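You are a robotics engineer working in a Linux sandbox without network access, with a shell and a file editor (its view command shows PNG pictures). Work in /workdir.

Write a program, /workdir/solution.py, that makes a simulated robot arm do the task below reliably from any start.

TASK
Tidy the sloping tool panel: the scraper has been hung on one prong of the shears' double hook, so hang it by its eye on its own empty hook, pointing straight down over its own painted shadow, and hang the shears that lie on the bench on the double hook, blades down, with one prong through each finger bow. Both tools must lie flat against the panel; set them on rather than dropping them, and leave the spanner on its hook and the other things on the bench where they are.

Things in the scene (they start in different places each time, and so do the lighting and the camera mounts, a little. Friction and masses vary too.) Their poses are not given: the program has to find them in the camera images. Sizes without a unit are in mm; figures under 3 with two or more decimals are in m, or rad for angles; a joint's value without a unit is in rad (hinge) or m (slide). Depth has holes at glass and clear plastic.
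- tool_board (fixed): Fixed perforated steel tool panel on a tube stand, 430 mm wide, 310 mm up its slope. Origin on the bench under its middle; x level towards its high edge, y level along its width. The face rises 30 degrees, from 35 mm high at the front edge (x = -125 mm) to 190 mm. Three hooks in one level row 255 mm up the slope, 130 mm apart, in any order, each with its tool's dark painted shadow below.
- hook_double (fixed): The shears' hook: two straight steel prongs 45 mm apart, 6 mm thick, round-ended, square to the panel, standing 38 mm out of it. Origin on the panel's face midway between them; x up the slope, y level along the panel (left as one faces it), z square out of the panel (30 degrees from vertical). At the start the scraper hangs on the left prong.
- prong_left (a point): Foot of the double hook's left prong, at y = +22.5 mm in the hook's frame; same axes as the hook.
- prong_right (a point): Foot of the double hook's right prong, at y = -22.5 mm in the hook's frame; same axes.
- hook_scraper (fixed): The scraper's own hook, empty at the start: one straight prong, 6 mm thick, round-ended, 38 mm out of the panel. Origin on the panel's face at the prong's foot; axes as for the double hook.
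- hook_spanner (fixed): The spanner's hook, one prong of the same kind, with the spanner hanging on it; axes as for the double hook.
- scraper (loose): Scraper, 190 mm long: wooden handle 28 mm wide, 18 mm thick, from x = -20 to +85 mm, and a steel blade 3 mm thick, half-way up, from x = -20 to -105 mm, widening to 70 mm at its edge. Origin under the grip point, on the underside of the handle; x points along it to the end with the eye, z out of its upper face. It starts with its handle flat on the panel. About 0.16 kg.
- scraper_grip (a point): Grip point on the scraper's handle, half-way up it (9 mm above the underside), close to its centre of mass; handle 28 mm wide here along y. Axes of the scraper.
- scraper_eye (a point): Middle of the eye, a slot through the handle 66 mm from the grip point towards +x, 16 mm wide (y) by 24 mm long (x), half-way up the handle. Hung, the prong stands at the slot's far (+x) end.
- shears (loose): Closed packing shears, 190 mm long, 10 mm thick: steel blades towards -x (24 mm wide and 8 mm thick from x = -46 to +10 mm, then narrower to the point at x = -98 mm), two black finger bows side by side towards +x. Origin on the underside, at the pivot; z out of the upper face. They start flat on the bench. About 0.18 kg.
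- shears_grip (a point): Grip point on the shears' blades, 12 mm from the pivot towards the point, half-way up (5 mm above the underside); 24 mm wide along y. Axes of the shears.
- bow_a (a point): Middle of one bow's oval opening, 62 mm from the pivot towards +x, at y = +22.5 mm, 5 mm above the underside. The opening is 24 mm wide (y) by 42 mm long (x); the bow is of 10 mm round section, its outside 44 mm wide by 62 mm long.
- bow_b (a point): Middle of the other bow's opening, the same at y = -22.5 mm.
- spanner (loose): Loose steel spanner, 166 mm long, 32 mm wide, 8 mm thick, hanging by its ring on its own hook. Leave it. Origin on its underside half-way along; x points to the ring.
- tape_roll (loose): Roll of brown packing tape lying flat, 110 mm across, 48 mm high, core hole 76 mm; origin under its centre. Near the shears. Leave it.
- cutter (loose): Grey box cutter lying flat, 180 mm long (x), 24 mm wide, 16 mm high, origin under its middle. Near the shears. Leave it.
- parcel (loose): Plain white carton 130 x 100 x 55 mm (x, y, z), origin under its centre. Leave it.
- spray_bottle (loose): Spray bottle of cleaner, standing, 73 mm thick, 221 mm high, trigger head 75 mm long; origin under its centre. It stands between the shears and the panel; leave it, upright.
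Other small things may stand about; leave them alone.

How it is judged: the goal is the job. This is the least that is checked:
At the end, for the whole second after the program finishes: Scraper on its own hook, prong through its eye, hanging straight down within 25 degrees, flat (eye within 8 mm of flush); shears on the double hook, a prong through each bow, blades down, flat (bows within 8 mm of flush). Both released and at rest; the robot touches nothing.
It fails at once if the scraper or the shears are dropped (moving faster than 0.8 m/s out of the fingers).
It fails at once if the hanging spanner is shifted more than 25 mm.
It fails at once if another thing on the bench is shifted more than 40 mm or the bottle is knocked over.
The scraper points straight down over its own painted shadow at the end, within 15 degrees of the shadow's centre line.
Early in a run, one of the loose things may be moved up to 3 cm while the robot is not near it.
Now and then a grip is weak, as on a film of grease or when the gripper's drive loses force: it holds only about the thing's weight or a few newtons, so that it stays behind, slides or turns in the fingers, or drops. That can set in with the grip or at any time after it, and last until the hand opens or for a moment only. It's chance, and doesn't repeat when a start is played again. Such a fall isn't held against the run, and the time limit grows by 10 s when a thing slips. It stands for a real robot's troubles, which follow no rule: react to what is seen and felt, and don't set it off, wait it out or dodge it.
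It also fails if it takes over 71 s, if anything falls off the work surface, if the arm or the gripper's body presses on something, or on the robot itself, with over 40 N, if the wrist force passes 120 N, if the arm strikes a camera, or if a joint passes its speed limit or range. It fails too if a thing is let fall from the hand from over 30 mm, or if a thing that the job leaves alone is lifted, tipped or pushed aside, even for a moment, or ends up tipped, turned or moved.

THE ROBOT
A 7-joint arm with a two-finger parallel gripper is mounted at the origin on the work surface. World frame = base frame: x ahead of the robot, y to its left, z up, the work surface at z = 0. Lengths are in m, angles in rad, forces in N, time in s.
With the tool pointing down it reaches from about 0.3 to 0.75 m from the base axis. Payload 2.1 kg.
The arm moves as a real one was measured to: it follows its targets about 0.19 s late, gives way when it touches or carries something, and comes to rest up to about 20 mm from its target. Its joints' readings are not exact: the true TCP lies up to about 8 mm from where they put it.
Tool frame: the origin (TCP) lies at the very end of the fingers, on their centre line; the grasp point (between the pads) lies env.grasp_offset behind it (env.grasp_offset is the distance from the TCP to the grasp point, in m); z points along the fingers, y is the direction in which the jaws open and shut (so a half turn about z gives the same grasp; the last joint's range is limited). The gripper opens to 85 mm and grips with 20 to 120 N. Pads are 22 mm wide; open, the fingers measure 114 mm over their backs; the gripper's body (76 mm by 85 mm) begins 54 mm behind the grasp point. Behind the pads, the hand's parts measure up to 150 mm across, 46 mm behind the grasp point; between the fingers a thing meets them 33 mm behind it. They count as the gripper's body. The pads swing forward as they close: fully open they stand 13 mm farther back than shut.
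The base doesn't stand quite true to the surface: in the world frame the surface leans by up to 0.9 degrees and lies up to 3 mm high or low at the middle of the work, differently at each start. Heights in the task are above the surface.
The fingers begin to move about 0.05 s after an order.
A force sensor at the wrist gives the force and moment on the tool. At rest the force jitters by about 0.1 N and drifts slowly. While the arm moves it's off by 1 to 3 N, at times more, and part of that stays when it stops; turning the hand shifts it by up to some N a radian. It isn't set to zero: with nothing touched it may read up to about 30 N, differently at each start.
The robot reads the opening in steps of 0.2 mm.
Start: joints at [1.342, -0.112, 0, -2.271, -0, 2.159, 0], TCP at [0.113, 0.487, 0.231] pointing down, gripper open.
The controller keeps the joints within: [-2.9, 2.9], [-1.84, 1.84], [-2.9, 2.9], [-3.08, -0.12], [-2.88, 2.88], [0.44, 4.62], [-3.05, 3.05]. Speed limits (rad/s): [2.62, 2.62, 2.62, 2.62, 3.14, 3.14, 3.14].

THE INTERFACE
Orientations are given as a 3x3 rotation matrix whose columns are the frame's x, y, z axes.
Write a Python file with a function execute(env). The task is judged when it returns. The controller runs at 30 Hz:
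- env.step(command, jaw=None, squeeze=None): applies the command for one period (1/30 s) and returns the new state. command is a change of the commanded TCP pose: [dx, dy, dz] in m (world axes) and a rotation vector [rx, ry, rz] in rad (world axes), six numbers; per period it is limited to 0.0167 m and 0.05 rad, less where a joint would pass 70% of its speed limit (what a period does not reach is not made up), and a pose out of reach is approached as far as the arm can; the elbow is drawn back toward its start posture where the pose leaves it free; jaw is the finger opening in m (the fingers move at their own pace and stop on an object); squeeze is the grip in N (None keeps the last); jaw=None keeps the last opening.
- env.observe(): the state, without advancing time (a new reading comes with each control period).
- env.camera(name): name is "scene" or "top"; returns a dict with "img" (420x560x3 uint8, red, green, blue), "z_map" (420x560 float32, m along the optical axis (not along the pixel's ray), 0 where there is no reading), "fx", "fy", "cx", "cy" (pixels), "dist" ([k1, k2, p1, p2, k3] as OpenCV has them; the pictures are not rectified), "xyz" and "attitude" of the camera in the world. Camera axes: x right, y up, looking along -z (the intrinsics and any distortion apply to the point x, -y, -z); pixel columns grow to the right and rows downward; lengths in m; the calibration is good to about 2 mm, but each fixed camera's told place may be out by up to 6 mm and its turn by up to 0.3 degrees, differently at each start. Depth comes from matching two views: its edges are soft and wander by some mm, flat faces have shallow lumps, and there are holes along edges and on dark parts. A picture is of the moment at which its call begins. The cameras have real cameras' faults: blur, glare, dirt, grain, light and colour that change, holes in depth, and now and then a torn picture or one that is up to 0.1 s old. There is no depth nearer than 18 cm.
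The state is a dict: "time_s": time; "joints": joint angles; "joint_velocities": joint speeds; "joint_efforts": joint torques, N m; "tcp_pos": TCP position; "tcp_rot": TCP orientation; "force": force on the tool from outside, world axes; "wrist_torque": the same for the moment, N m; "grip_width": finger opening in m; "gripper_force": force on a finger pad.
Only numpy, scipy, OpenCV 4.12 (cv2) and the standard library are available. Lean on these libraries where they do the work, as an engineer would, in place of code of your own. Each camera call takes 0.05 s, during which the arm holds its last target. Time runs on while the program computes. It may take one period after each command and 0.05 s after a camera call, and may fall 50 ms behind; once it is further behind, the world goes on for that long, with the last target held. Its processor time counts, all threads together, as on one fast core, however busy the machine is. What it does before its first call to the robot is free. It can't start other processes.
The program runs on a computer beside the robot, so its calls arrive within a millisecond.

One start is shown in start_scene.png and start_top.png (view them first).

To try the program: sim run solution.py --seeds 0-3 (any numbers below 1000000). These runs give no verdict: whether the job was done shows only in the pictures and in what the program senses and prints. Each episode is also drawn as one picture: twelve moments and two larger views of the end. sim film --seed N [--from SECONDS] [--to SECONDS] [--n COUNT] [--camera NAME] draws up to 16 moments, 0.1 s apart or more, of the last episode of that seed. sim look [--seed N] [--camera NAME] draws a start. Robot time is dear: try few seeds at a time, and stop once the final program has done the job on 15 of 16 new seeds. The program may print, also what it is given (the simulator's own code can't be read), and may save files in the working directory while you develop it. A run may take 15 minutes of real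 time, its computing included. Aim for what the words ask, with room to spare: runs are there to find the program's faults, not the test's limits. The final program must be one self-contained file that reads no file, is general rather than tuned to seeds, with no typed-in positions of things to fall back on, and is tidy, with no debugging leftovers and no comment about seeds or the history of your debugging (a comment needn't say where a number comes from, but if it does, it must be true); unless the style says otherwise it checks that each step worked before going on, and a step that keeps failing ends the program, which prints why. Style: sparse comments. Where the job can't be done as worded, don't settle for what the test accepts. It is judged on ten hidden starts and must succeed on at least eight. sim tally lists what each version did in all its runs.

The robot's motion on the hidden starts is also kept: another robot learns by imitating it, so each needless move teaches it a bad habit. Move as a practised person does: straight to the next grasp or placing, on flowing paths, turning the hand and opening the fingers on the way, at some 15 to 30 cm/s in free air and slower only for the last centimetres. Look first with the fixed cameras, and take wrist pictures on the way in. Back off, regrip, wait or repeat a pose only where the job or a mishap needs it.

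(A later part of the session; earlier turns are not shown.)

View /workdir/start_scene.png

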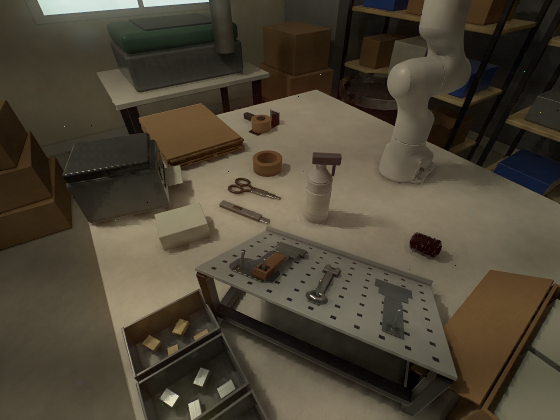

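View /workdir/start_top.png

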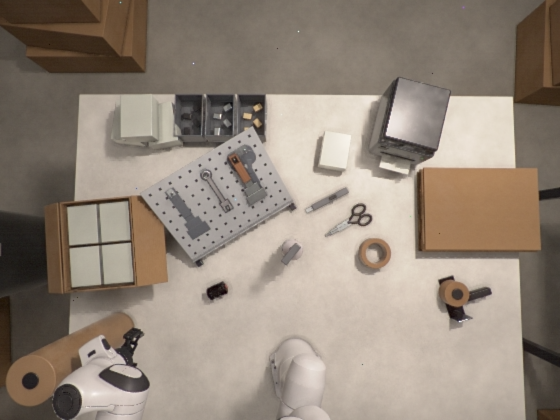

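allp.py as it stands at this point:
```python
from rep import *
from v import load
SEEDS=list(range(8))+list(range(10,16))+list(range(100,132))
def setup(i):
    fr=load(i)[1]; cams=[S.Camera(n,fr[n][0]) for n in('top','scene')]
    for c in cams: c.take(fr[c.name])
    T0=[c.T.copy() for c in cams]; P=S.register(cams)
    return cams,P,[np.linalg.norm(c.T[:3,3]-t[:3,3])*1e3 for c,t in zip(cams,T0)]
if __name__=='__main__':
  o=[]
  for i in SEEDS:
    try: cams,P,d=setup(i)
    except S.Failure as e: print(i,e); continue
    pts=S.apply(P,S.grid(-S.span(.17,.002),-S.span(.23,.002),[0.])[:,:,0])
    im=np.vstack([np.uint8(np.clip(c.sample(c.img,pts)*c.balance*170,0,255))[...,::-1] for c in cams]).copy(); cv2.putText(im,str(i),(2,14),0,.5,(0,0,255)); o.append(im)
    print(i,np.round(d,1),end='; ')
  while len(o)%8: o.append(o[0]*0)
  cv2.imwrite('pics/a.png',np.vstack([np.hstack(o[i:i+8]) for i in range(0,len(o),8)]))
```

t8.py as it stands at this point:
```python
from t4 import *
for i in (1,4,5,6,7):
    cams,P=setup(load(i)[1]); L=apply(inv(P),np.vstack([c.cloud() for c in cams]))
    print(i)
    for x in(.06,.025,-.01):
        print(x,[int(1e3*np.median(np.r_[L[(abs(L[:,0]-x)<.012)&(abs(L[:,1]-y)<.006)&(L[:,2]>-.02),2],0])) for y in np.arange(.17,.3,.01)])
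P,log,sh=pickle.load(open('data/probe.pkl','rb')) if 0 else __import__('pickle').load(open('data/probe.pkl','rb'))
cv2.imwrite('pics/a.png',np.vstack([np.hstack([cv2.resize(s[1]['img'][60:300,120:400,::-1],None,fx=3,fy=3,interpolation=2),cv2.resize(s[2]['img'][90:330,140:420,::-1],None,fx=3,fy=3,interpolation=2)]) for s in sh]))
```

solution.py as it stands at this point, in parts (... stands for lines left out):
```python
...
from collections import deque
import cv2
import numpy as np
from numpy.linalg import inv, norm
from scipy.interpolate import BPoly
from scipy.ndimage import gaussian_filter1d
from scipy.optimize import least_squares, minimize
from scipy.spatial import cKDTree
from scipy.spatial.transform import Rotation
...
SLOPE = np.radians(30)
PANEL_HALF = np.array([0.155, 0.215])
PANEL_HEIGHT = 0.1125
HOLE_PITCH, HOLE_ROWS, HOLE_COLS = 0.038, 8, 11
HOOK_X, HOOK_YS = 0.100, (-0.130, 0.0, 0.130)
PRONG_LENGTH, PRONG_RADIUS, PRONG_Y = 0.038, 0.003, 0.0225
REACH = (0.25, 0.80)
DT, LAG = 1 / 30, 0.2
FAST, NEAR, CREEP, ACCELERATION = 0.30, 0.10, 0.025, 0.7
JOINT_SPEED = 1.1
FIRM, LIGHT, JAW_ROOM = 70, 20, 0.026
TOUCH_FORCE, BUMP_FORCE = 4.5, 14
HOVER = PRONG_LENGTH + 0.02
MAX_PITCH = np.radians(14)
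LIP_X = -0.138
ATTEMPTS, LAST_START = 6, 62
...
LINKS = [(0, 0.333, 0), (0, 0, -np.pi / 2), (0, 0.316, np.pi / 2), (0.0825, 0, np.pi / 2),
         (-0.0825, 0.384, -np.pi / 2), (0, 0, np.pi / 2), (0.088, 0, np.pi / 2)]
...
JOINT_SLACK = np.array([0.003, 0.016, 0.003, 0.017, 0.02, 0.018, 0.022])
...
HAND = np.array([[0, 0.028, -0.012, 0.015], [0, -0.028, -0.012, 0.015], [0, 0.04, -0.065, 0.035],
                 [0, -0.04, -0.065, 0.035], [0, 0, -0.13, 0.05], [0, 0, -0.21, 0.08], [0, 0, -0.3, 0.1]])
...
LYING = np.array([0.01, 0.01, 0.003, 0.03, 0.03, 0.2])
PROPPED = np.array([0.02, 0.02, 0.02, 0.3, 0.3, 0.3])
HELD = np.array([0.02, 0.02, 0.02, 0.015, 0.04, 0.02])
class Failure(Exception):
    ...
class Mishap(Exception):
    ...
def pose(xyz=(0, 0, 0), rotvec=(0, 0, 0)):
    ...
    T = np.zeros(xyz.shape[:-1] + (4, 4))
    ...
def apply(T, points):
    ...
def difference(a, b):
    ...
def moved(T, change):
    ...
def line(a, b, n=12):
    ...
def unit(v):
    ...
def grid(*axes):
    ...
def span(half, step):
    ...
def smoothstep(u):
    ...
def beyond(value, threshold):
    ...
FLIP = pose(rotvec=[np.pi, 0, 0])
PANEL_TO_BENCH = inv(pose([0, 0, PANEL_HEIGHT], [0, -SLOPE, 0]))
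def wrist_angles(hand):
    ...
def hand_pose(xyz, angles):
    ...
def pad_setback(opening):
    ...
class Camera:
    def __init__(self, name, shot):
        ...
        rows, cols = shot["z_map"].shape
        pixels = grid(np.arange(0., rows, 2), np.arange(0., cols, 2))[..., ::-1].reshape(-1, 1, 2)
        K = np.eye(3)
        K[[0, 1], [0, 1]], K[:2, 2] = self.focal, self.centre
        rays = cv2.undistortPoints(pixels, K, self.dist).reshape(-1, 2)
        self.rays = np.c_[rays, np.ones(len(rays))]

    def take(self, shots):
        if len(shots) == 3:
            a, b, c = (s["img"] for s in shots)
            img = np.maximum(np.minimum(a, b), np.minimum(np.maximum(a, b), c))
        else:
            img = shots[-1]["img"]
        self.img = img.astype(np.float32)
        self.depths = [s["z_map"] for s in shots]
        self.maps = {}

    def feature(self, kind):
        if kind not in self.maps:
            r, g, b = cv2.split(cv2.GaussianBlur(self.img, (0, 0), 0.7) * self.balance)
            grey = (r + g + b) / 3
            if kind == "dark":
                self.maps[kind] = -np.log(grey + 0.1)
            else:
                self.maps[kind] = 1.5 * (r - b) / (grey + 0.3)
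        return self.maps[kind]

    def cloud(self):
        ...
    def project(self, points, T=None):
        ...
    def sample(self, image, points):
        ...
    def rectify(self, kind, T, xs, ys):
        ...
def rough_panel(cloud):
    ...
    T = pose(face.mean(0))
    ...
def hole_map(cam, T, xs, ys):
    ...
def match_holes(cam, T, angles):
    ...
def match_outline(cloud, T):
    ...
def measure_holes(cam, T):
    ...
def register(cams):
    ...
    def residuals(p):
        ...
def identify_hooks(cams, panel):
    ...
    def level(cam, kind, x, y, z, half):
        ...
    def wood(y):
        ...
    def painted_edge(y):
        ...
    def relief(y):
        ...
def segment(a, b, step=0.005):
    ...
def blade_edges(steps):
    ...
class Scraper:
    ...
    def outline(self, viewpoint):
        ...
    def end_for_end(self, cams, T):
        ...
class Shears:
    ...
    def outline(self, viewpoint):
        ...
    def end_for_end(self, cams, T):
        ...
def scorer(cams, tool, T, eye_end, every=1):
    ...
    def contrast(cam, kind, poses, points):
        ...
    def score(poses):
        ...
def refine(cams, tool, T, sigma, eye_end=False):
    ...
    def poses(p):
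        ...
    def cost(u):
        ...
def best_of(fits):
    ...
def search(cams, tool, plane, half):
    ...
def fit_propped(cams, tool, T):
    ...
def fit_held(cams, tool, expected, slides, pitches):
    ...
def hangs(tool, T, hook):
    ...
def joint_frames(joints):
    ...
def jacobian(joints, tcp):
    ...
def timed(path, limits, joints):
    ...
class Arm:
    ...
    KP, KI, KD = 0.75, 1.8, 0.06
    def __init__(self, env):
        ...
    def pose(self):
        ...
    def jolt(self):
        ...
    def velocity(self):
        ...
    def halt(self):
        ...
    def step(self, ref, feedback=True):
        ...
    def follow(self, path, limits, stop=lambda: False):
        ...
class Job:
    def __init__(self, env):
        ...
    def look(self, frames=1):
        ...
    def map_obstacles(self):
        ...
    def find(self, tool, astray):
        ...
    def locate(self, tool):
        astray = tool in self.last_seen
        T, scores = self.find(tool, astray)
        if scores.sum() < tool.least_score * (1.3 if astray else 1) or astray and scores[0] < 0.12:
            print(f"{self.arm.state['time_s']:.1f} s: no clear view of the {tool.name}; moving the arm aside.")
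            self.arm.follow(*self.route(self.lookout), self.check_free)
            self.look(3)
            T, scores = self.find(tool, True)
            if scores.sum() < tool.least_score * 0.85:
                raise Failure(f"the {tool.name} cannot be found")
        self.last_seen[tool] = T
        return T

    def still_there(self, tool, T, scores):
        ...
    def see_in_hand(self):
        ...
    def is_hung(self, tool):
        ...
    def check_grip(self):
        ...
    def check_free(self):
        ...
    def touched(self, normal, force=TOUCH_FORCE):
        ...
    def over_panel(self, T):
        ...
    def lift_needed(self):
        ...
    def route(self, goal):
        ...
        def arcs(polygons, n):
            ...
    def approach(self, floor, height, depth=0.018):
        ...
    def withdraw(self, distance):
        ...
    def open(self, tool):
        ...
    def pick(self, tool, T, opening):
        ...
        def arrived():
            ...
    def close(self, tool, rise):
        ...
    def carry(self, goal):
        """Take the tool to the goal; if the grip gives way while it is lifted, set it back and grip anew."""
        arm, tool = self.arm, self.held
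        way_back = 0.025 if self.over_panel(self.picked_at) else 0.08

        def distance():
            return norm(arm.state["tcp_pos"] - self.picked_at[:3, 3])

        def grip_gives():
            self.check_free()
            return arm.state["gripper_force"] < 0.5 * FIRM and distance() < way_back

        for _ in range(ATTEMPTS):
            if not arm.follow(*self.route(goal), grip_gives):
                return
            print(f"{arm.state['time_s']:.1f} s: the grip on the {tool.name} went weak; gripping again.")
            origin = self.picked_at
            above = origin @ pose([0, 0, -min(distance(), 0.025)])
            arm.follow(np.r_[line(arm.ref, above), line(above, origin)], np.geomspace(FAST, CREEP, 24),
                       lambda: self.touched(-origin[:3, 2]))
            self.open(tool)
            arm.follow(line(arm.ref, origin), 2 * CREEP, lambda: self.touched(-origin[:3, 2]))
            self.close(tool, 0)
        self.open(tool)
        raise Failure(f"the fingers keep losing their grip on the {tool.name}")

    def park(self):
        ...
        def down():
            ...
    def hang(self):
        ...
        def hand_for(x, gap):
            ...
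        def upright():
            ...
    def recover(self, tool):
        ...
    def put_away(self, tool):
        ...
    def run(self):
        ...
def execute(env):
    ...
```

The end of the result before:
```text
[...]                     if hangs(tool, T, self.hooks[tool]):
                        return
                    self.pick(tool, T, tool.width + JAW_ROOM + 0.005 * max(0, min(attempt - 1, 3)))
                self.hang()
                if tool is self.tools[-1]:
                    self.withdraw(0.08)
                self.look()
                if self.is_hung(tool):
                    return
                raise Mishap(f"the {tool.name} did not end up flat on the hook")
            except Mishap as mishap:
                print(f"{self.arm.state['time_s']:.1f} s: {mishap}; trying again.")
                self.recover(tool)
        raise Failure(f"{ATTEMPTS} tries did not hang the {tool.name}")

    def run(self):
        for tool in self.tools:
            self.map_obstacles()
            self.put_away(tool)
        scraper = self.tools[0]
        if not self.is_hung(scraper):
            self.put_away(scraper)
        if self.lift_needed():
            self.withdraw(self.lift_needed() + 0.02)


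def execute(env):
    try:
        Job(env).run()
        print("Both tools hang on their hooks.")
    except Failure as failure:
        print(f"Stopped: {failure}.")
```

```bash
cd /workdir; python3 - <<'E'
s=open('solution.py').read()
def rep(a,b):
    global s
    assert s.count(a)==1,(s.count(a),a)
    s=s.replace(a,b)
rep('''        for _ in range(ATTEMPTS):
            if not arm.follow(*self.route(goal), grip_gives):''','''        def back():
            return self.touched(-self.picked_at[:3, 2]) if distance() < 0.015 else self.check_free()

        for _ in range(ATTEMPTS):
            if not arm.follow(*self.route(goal), grip_gives):''')
rep('''np.geomspace(FAST, CREEP, 24),
                       lambda: self.touched(-origin[:3, 2]))''','''np.geomspace(FAST, CREEP, 24), back)''')
rep("2 * CREEP, lambda: self.touched(-origin[:3, 2]))","2 * CREEP, back)")
rep('''        astray = tool in self.last_seen
''','''        astray = tool in self.last_seen
        if astray:
            T, scores = refine(self.cams, tool, self.last_seen[tool], LYING)
            if scores.sum() > 1.3 * tool.least_score and norm((T - self.last_seen[tool])[:3, 3]) < 0.01:
                self.last_seen[tool] = T
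                return T
''')
rep('''    def take(self, shots):
''','''    def take(self, shots):
        """Keep the newest picture, or the median of three."""
''')
rep('''    def feature(self, kind):
''','''    def feature(self, kind):
        """An image of how "dark" or how like "wood" each pixel is."""
''')
open('solution.py','w').write(s)
E
cat > ends.py <<'E'
import sys,re,cv2,numpy as np
o=[]
for s,p in re.findall(r'seed (\d+) drawn, picture: (\S+)',open(sys.argv[1]).read()):
    im=cv2.imread(p); a=np.hstack([im[770:1040,120:450],im[830:1100,770:1110]]); a=np.uint8(np.clip(a*(150/np.median(a)),0,255)).copy(); cv2.putText(a,s,(4,20),0,.7,(0,0,255),2); o.append(a)
while len(o)%3: o.append(o[0]*0)
cv2.imwrite('pics/ends.png',np.vstack([np.hstack(o[i:i+3]) for i in range(0,len(o),3)]))
E
sim run solution.py --seeds 200-207 | tee v1.txt | grep -v drawn; python3 ends.py v1.txt
```

View /workdir/pics/ends.png

```text
seed 200: ran (20.61 s, 0.44 s of it while the program computed)
  peaks (forces smoothed over 0.04 s; joint_speed as a share of its limit): {'wrist_N': 15.8, 'joint_speed': 0.38}
  printed:
    Both tools hang on their hooks.
seed 201: ran (20.0 s, 0.47 s of it while the program computed)
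  peaks (forces smoothed over 0.04 s; joint_speed as a share of its limit): {'wrist_N': 15.1, 'joint_speed': 0.39}
  printed:
    Both tools hang on their hooks.
seed 202: ran (20.23 s, 0.43 s of it while the program computed)
  peaks (forces smoothed over 0.04 s; joint_speed as a share of its limit): {'wrist_N': 13.6, 'joint_speed': 0.38}
  printed:
    Both tools hang on their hooks.
seed 203: ran (20.14 s, 0.44 s of it while the program computed)
  peaks (forces smoothed over 0.04 s; joint_speed as a share of its limit): {'wrist_N': 14.41, 'joint_speed': 0.37}
  printed:
    Both tools hang on their hooks.
seed 204: ran (20.02 s, 0.42 s of it while the program computed)
  peaks (forces smoothed over 0.04 s; joint_speed as a share of its limit): {'wrist_N': 14.5, 'joint_speed': 0.4}
  printed:
    Both tools hang on their hooks.
seed 205: ran (20.41 s, 0.38 s of it while the program computed)
  peaks (forces smoothed over 0.04 s; joint_speed as a share of its limit): {'wrist_N': 17.2, 'joint_speed': 0.39}
  printed:
    Both tools hang on their hooks.
seed 206: ran (21.39 s, 0.42 s of it while the program computed)
  peaks (forces smoothed over 0.04 s; joint_speed as a share of its limit): {'wrist_N': 17.09, 'joint_speed': 0.37}
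  printed:
    Both tools hang on their hooks.
seed 207: ran (20.94 s, 0.41 s of it while the program computed)
  peaks (forces smoothed over 0.04 s; joint_speed as a share of its limit): {'wrist_N': 15.77, 'joint_speed': 0.38}
  printed:
    Both tools hang on their hooks.
8 run
```

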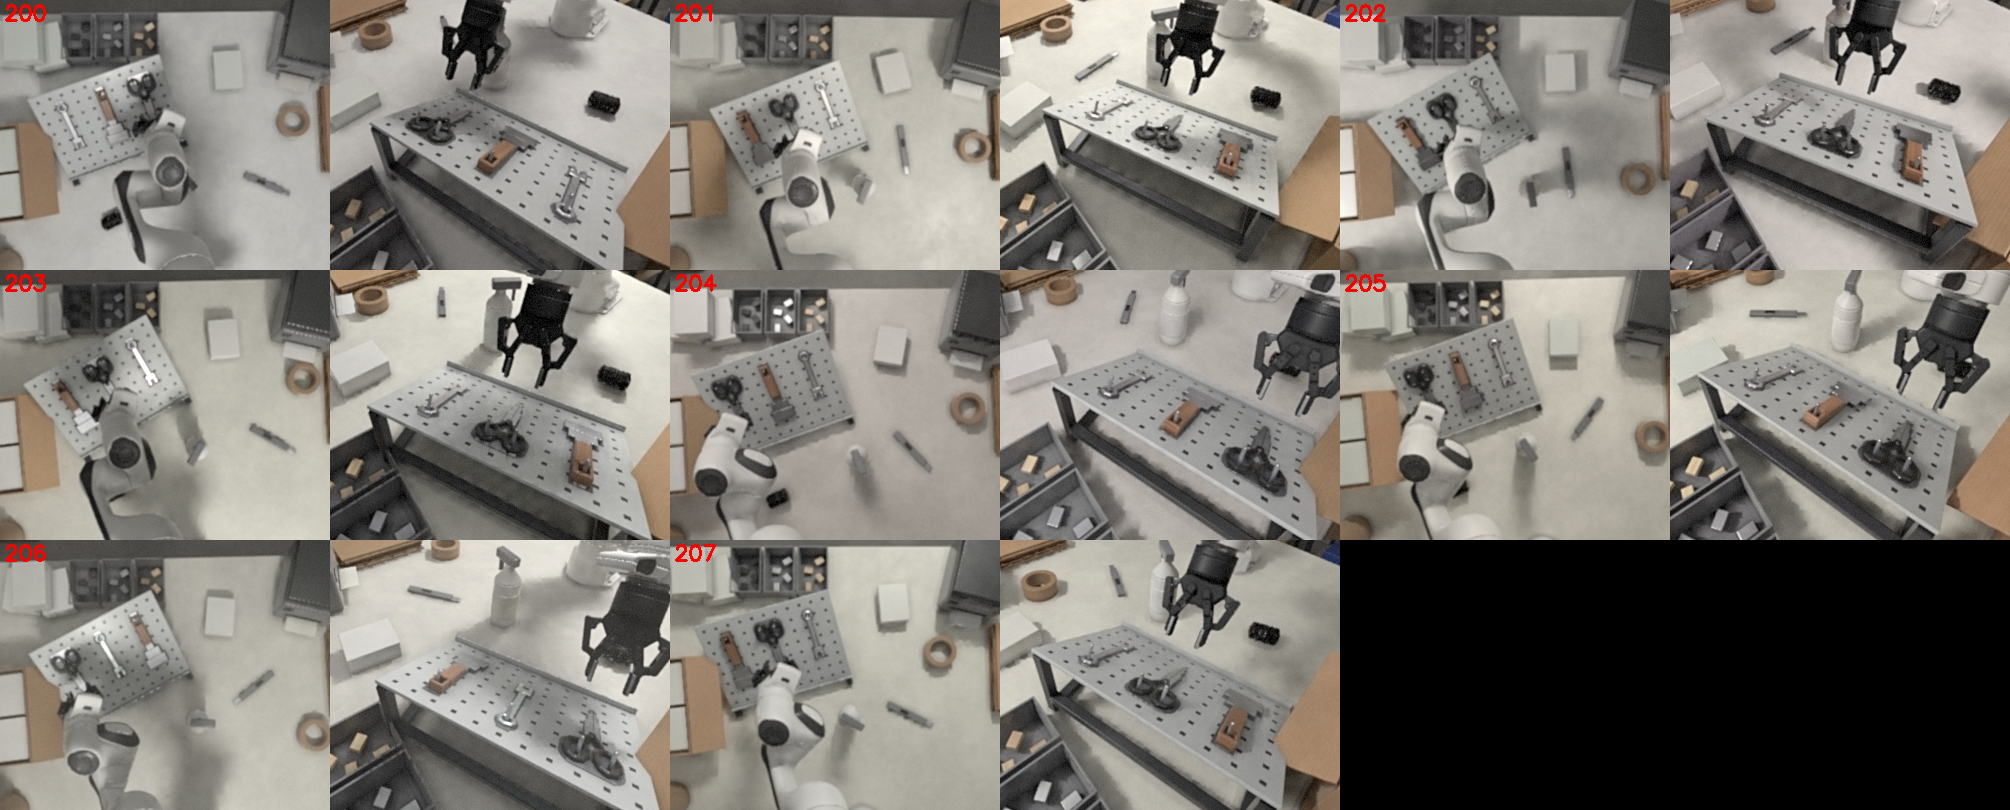

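```bash
cd /workdir; sim run solution.py --seeds 208-215 | tee v2.txt | grep -v drawn; python3 ends.py v2.txt
```

View /workdir/pics/ends.png

```text
seed 208: ran (19.65 s, 0.42 s of it while the program computed)
  peaks (forces smoothed over 0.04 s; joint_speed as a share of its limit): {'wrist_N': 14.91, 'joint_speed': 0.38}
  printed:
    Both tools hang on their hooks.
seed 209: ran (20.36 s, 0.46 s of it while the program computed)
  peaks (forces smoothed over 0.04 s; joint_speed as a share of its limit): {'wrist_N': 15.44, 'joint_speed': 0.34}
  printed:
    Both tools hang on their hooks.
seed 210: ran (20.08 s, 0.45 s of it while the program computed)
  peaks (forces smoothed over 0.04 s; joint_speed as a share of its limit): {'wrist_N': 14.72, 'joint_speed': 0.38}
  printed:
    Both tools hang on their hooks.
seed 211: ran (21.43 s, 0.43 s of it while the program computed)
  peaks (forces smoothed over 0.04 s; joint_speed as a share of its limit): {'wrist_N': 15.32, 'joint_speed': 0.38}
  printed:
    Both tools hang on their hooks.
seed 212: ran (20.18 s, 0.42 s of it while the program computed)
  peaks (forces smoothed over 0.04 s; joint_speed as a share of its limit): {'wrist_N': 16.54, 'joint_speed': 0.37}
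  printed:
    Both tools hang on their hooks.
seed 213: ran (21.94 s, 0.44 s of it while the program computed)
  peaks (forces smoothed over 0.04 s; joint_speed as a share of its limit): {'wrist_N': 15.07, 'joint_speed': 0.38}
  printed:
    12.5 s: the grip on the shears went weak; gripping again.
    Both tools hang on their hooks.
seed 214: ran (19.93 s, 0.4 s of it while the program computed)
  peaks (forces smoothed over 0.04 s; joint_speed as a share of its limit): {'wrist_N': 15.0, 'joint_speed': 0.39}
  printed:
    Both tools hang on their hooks.
seed 215: ran (20.28 s, 0.42 s of it while the program computed)
  peaks (forces smoothed over 0.04 s; joint_speed as a share of its limit): {'wrist_N': 13.69, 'joint_speed': 0.37}
  printed:
    Both tools hang on their hooks.
8 run
```

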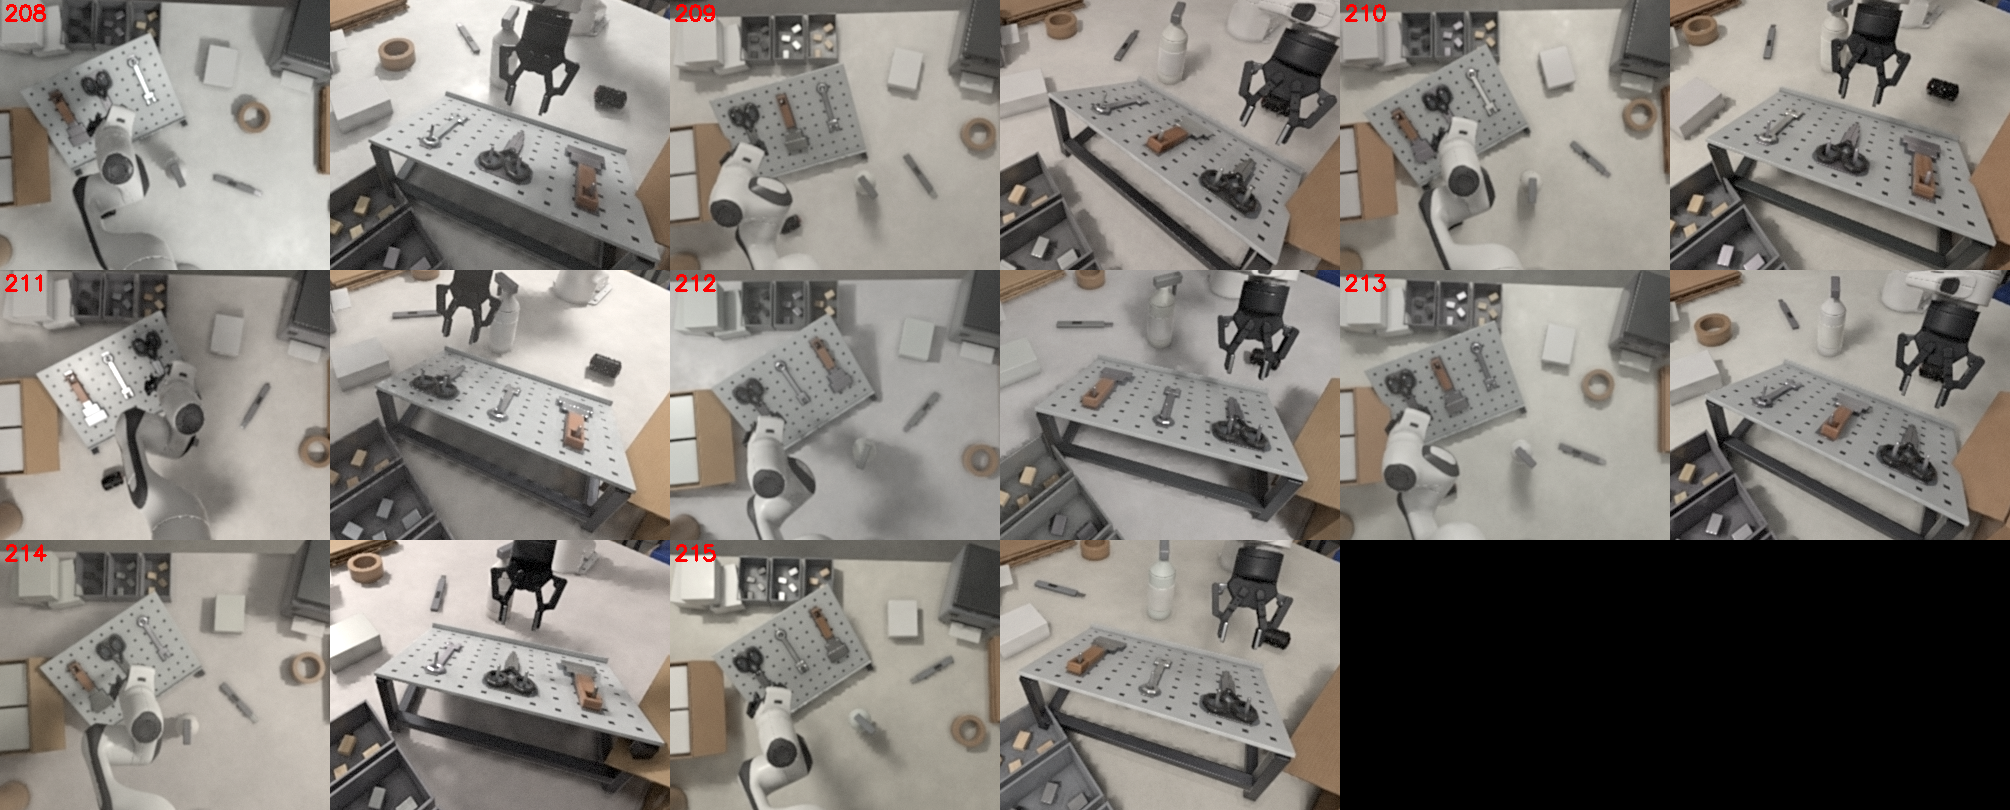

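```bash
cd /workdir; cat > fin.py <<'E'
import re
from allp import *
from scipy.spatial import cKDTree
o=[]
for s,p in re.findall(r'seed (\d+) drawn, picture: (\S+)',open('v1.txt').read()+open('v2.txt').read()):
    im=cv2.imread(p); a,b=(cv2.resize(cv2.cvtColor(x,cv2.COLOR_BGR2GRAY)[35:205,60:280],None,fx=2.2,fy=2.2,interpolation=2) for x in(im[:225,:300],im[450:675,900:]))
    k=170/np.median(a); c=np.uint8(np.clip(np.dstack([a,a,b])*k,0,255)).copy(); cv2.putText(c,s,(4,20),0,.7,(0,255,255),2); o.append(c)
cv2.imwrite('pics/a.png',np.vstack([np.hstack(o[i:i+4]) for i in range(0,16,4)]))
g=[]
for i in SEEDS:
    cams,P,_=setup(i); pts=np.vstack([c.cloud() for c in cams]); L=S.apply(np.linalg.inv(P),pts)
    K=cKDTree(pts[(pts[:,2]>.06)&(pts[:,2]<.26)&(abs(pts[:,1]+.02)<.14)&(pts[:,0]>.22)&(pts[:,0]<.5)&((L[:,0]<-.19)|(L[:,1]<-.25))])
    g.append(min((K.query(S.apply(P@S.pose([.01,-.13,h])@S.FLIP,S.HAND[:,:3]))[0]-S.HAND[:,3]).min() for h in(0,.04,.08)))
print('hand-bottle gap at right slot, mm',np.sort(g)[:6]*1e3)
E
python3 fin.py; sim tally solution.py; grep -nE "seed|debug|pickle|open\(['\"]" solution.py; awk 'length>120' solution.py | wc -l
```

View /workdir/pics/a.png

```text
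hand-bottle gap at right slot, mm [110.48 111.45 111.49 111.77 111.94 112.36]
version 1, cap.py: 8 runs, on seeds 0-7; peak wrist force 0 N, highest fall 0 mm, largest shift of a thing to be left alone 0 mm
version 2, probe.py: 1 runs, on seeds 2; peak wrist force 22 N, highest fall 0 mm, largest shift of a thing to be left alone 0 mm
version 3, dev.py: 1 runs, on seeds 2; peak wrist force 14 N, highest fall 0 mm, largest shift of a thing to be left alone 0 mm
version 4, dev.py: 4 runs, on seeds 0-1,3,7; peak wrist force 20 N, highest fall 0 mm, largest shift of a thing to be left alone 0 mm
version 5, dev.py: 4 runs, on seeds 0-1,3,7; peak wrist force 17 N, highest fall 0 mm, largest shift of a thing to be left alone 0 mm
version 6, dev.py: 4 runs, on seeds 10-13; peak wrist force 77 N, highest fall 109 mm, largest shift of a thing to be left alone 5 mm
version 7, dev.py: 2 runs, on seeds 11,13; peak wrist force 21 N, highest fall 81 mm, largest shift of a thing to be left alone 40 mm
version 8, dev.py: 2 runs, on seeds 14-15; peak wrist force 26 N, highest fall 1 mm, largest shift of a thing to be left alone 0 mm
version 9, cap.py: 32 runs, on seeds 100-131; peak wrist force 0 N, highest fall 0 mm, largest shift of a thing to be left alone 0 mm
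version 10, dev.py: 5 runs, on seeds 11,14,118,123,128; peak wrist force 16 N, highest fall 0 mm, largest shift of a thing to be left alone 0 mm
version 11, solution.py as it stands: 16 runs, on seeds 200-215; peak wrist force 17 N, highest fall 0 mm, largest shift of a thing to be left alone 0 mm
0
```

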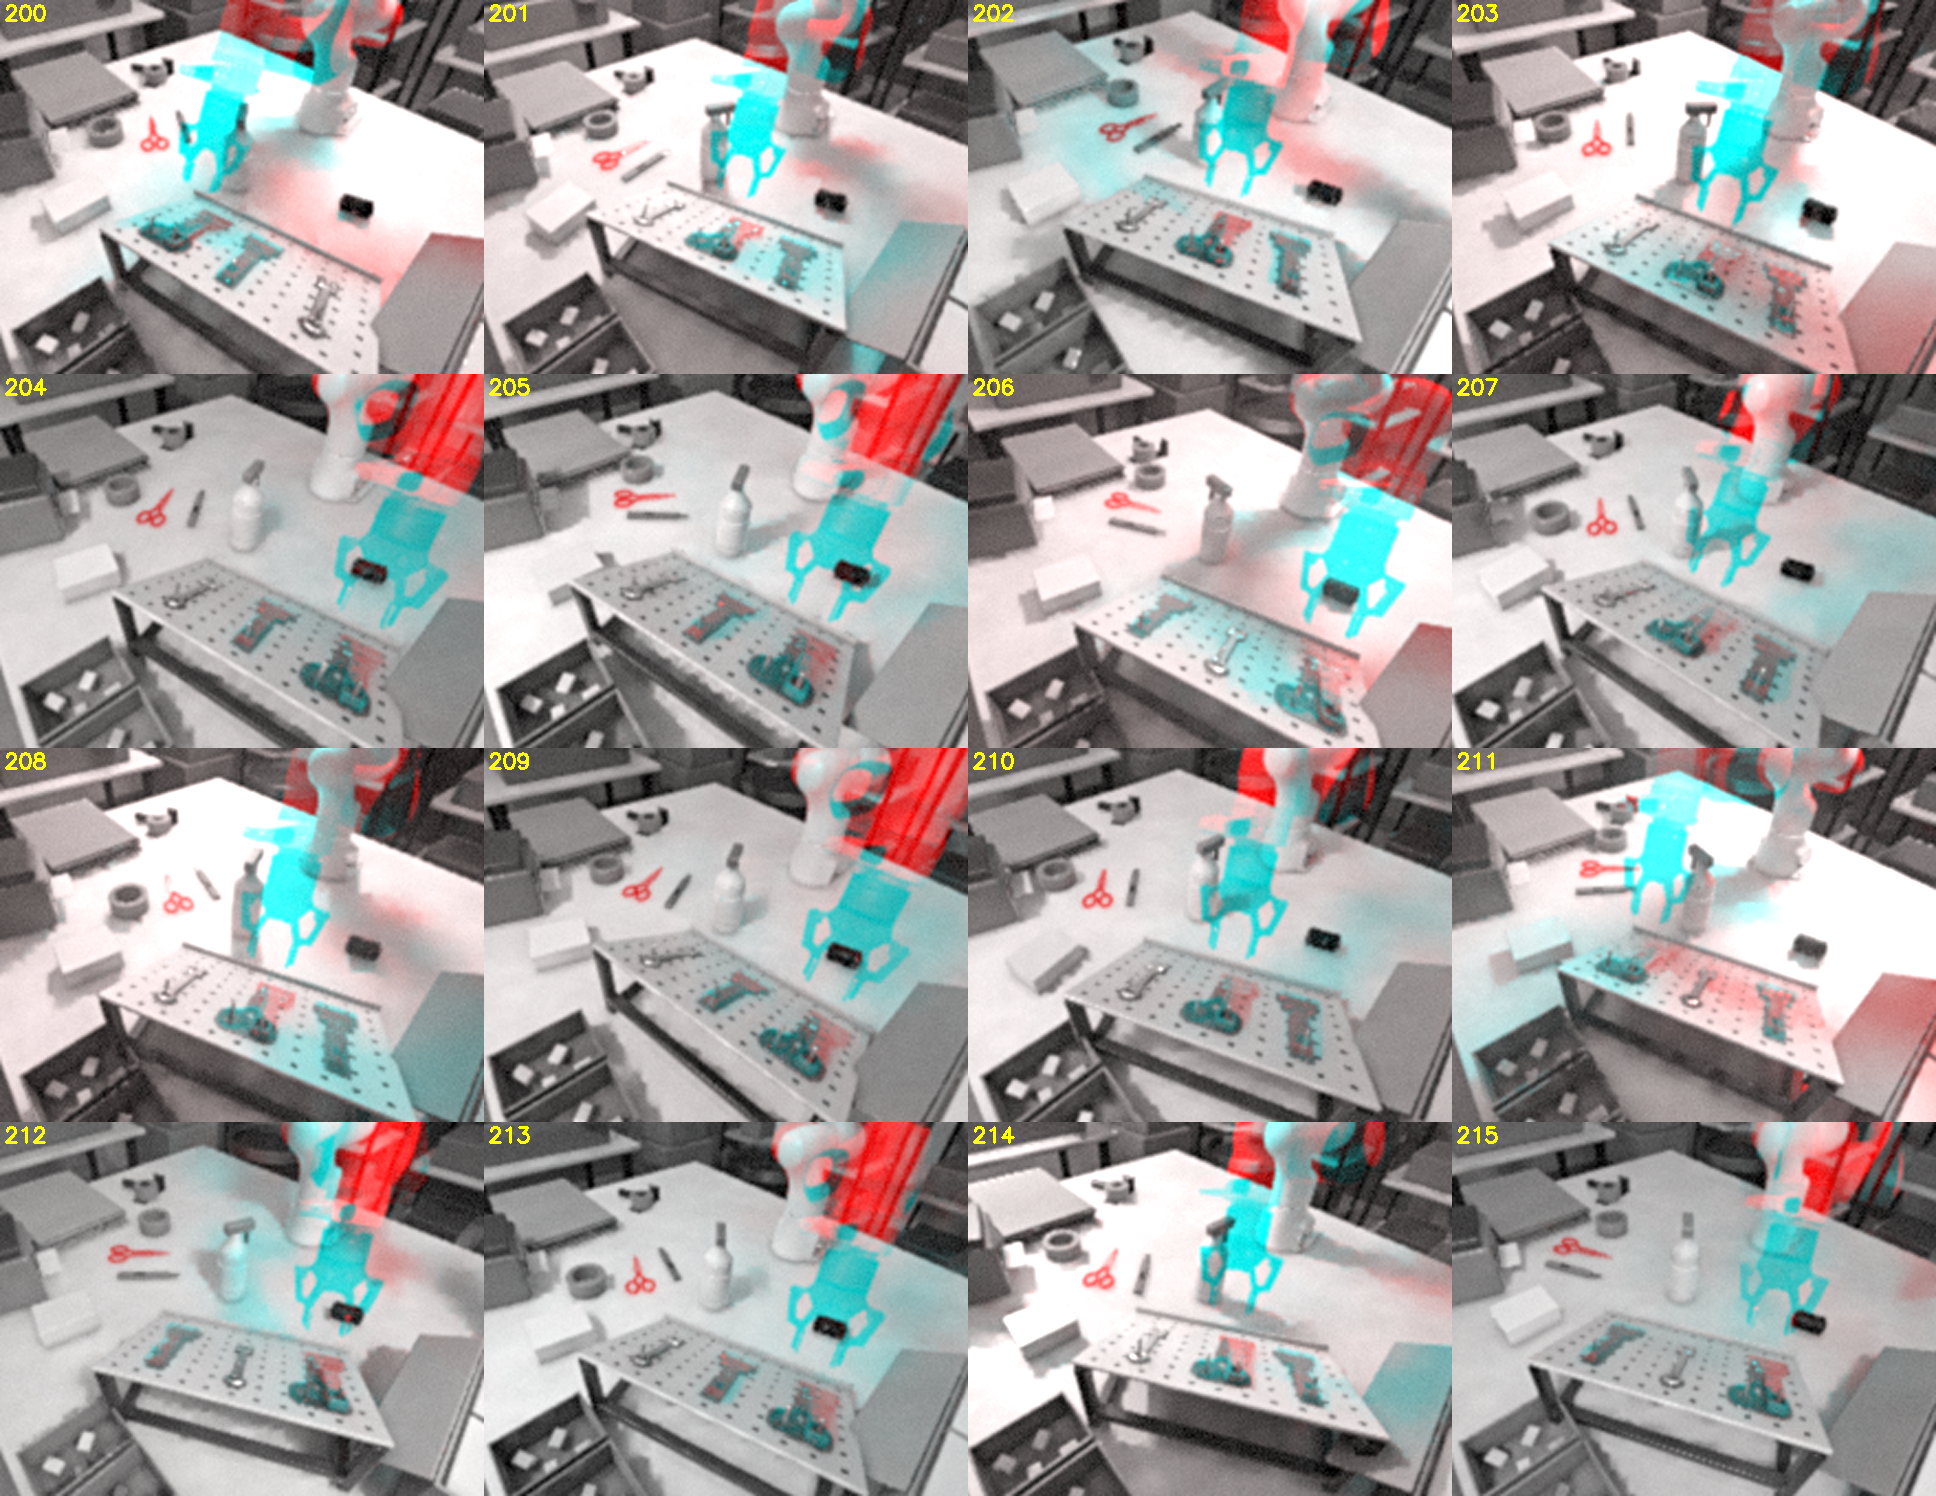

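View /workdir/pics/film_24_13.png

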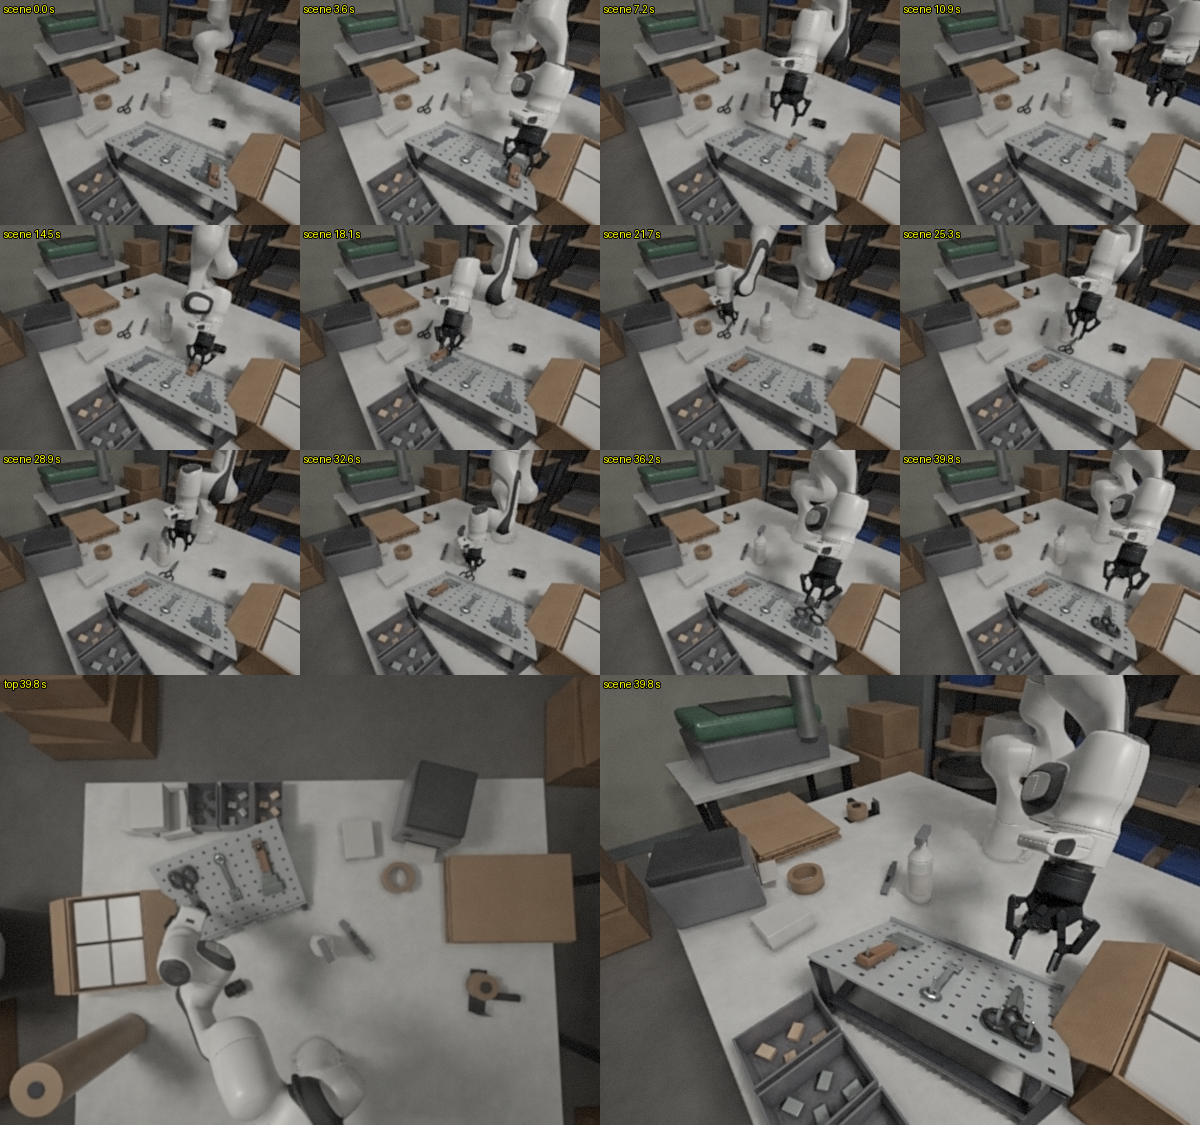

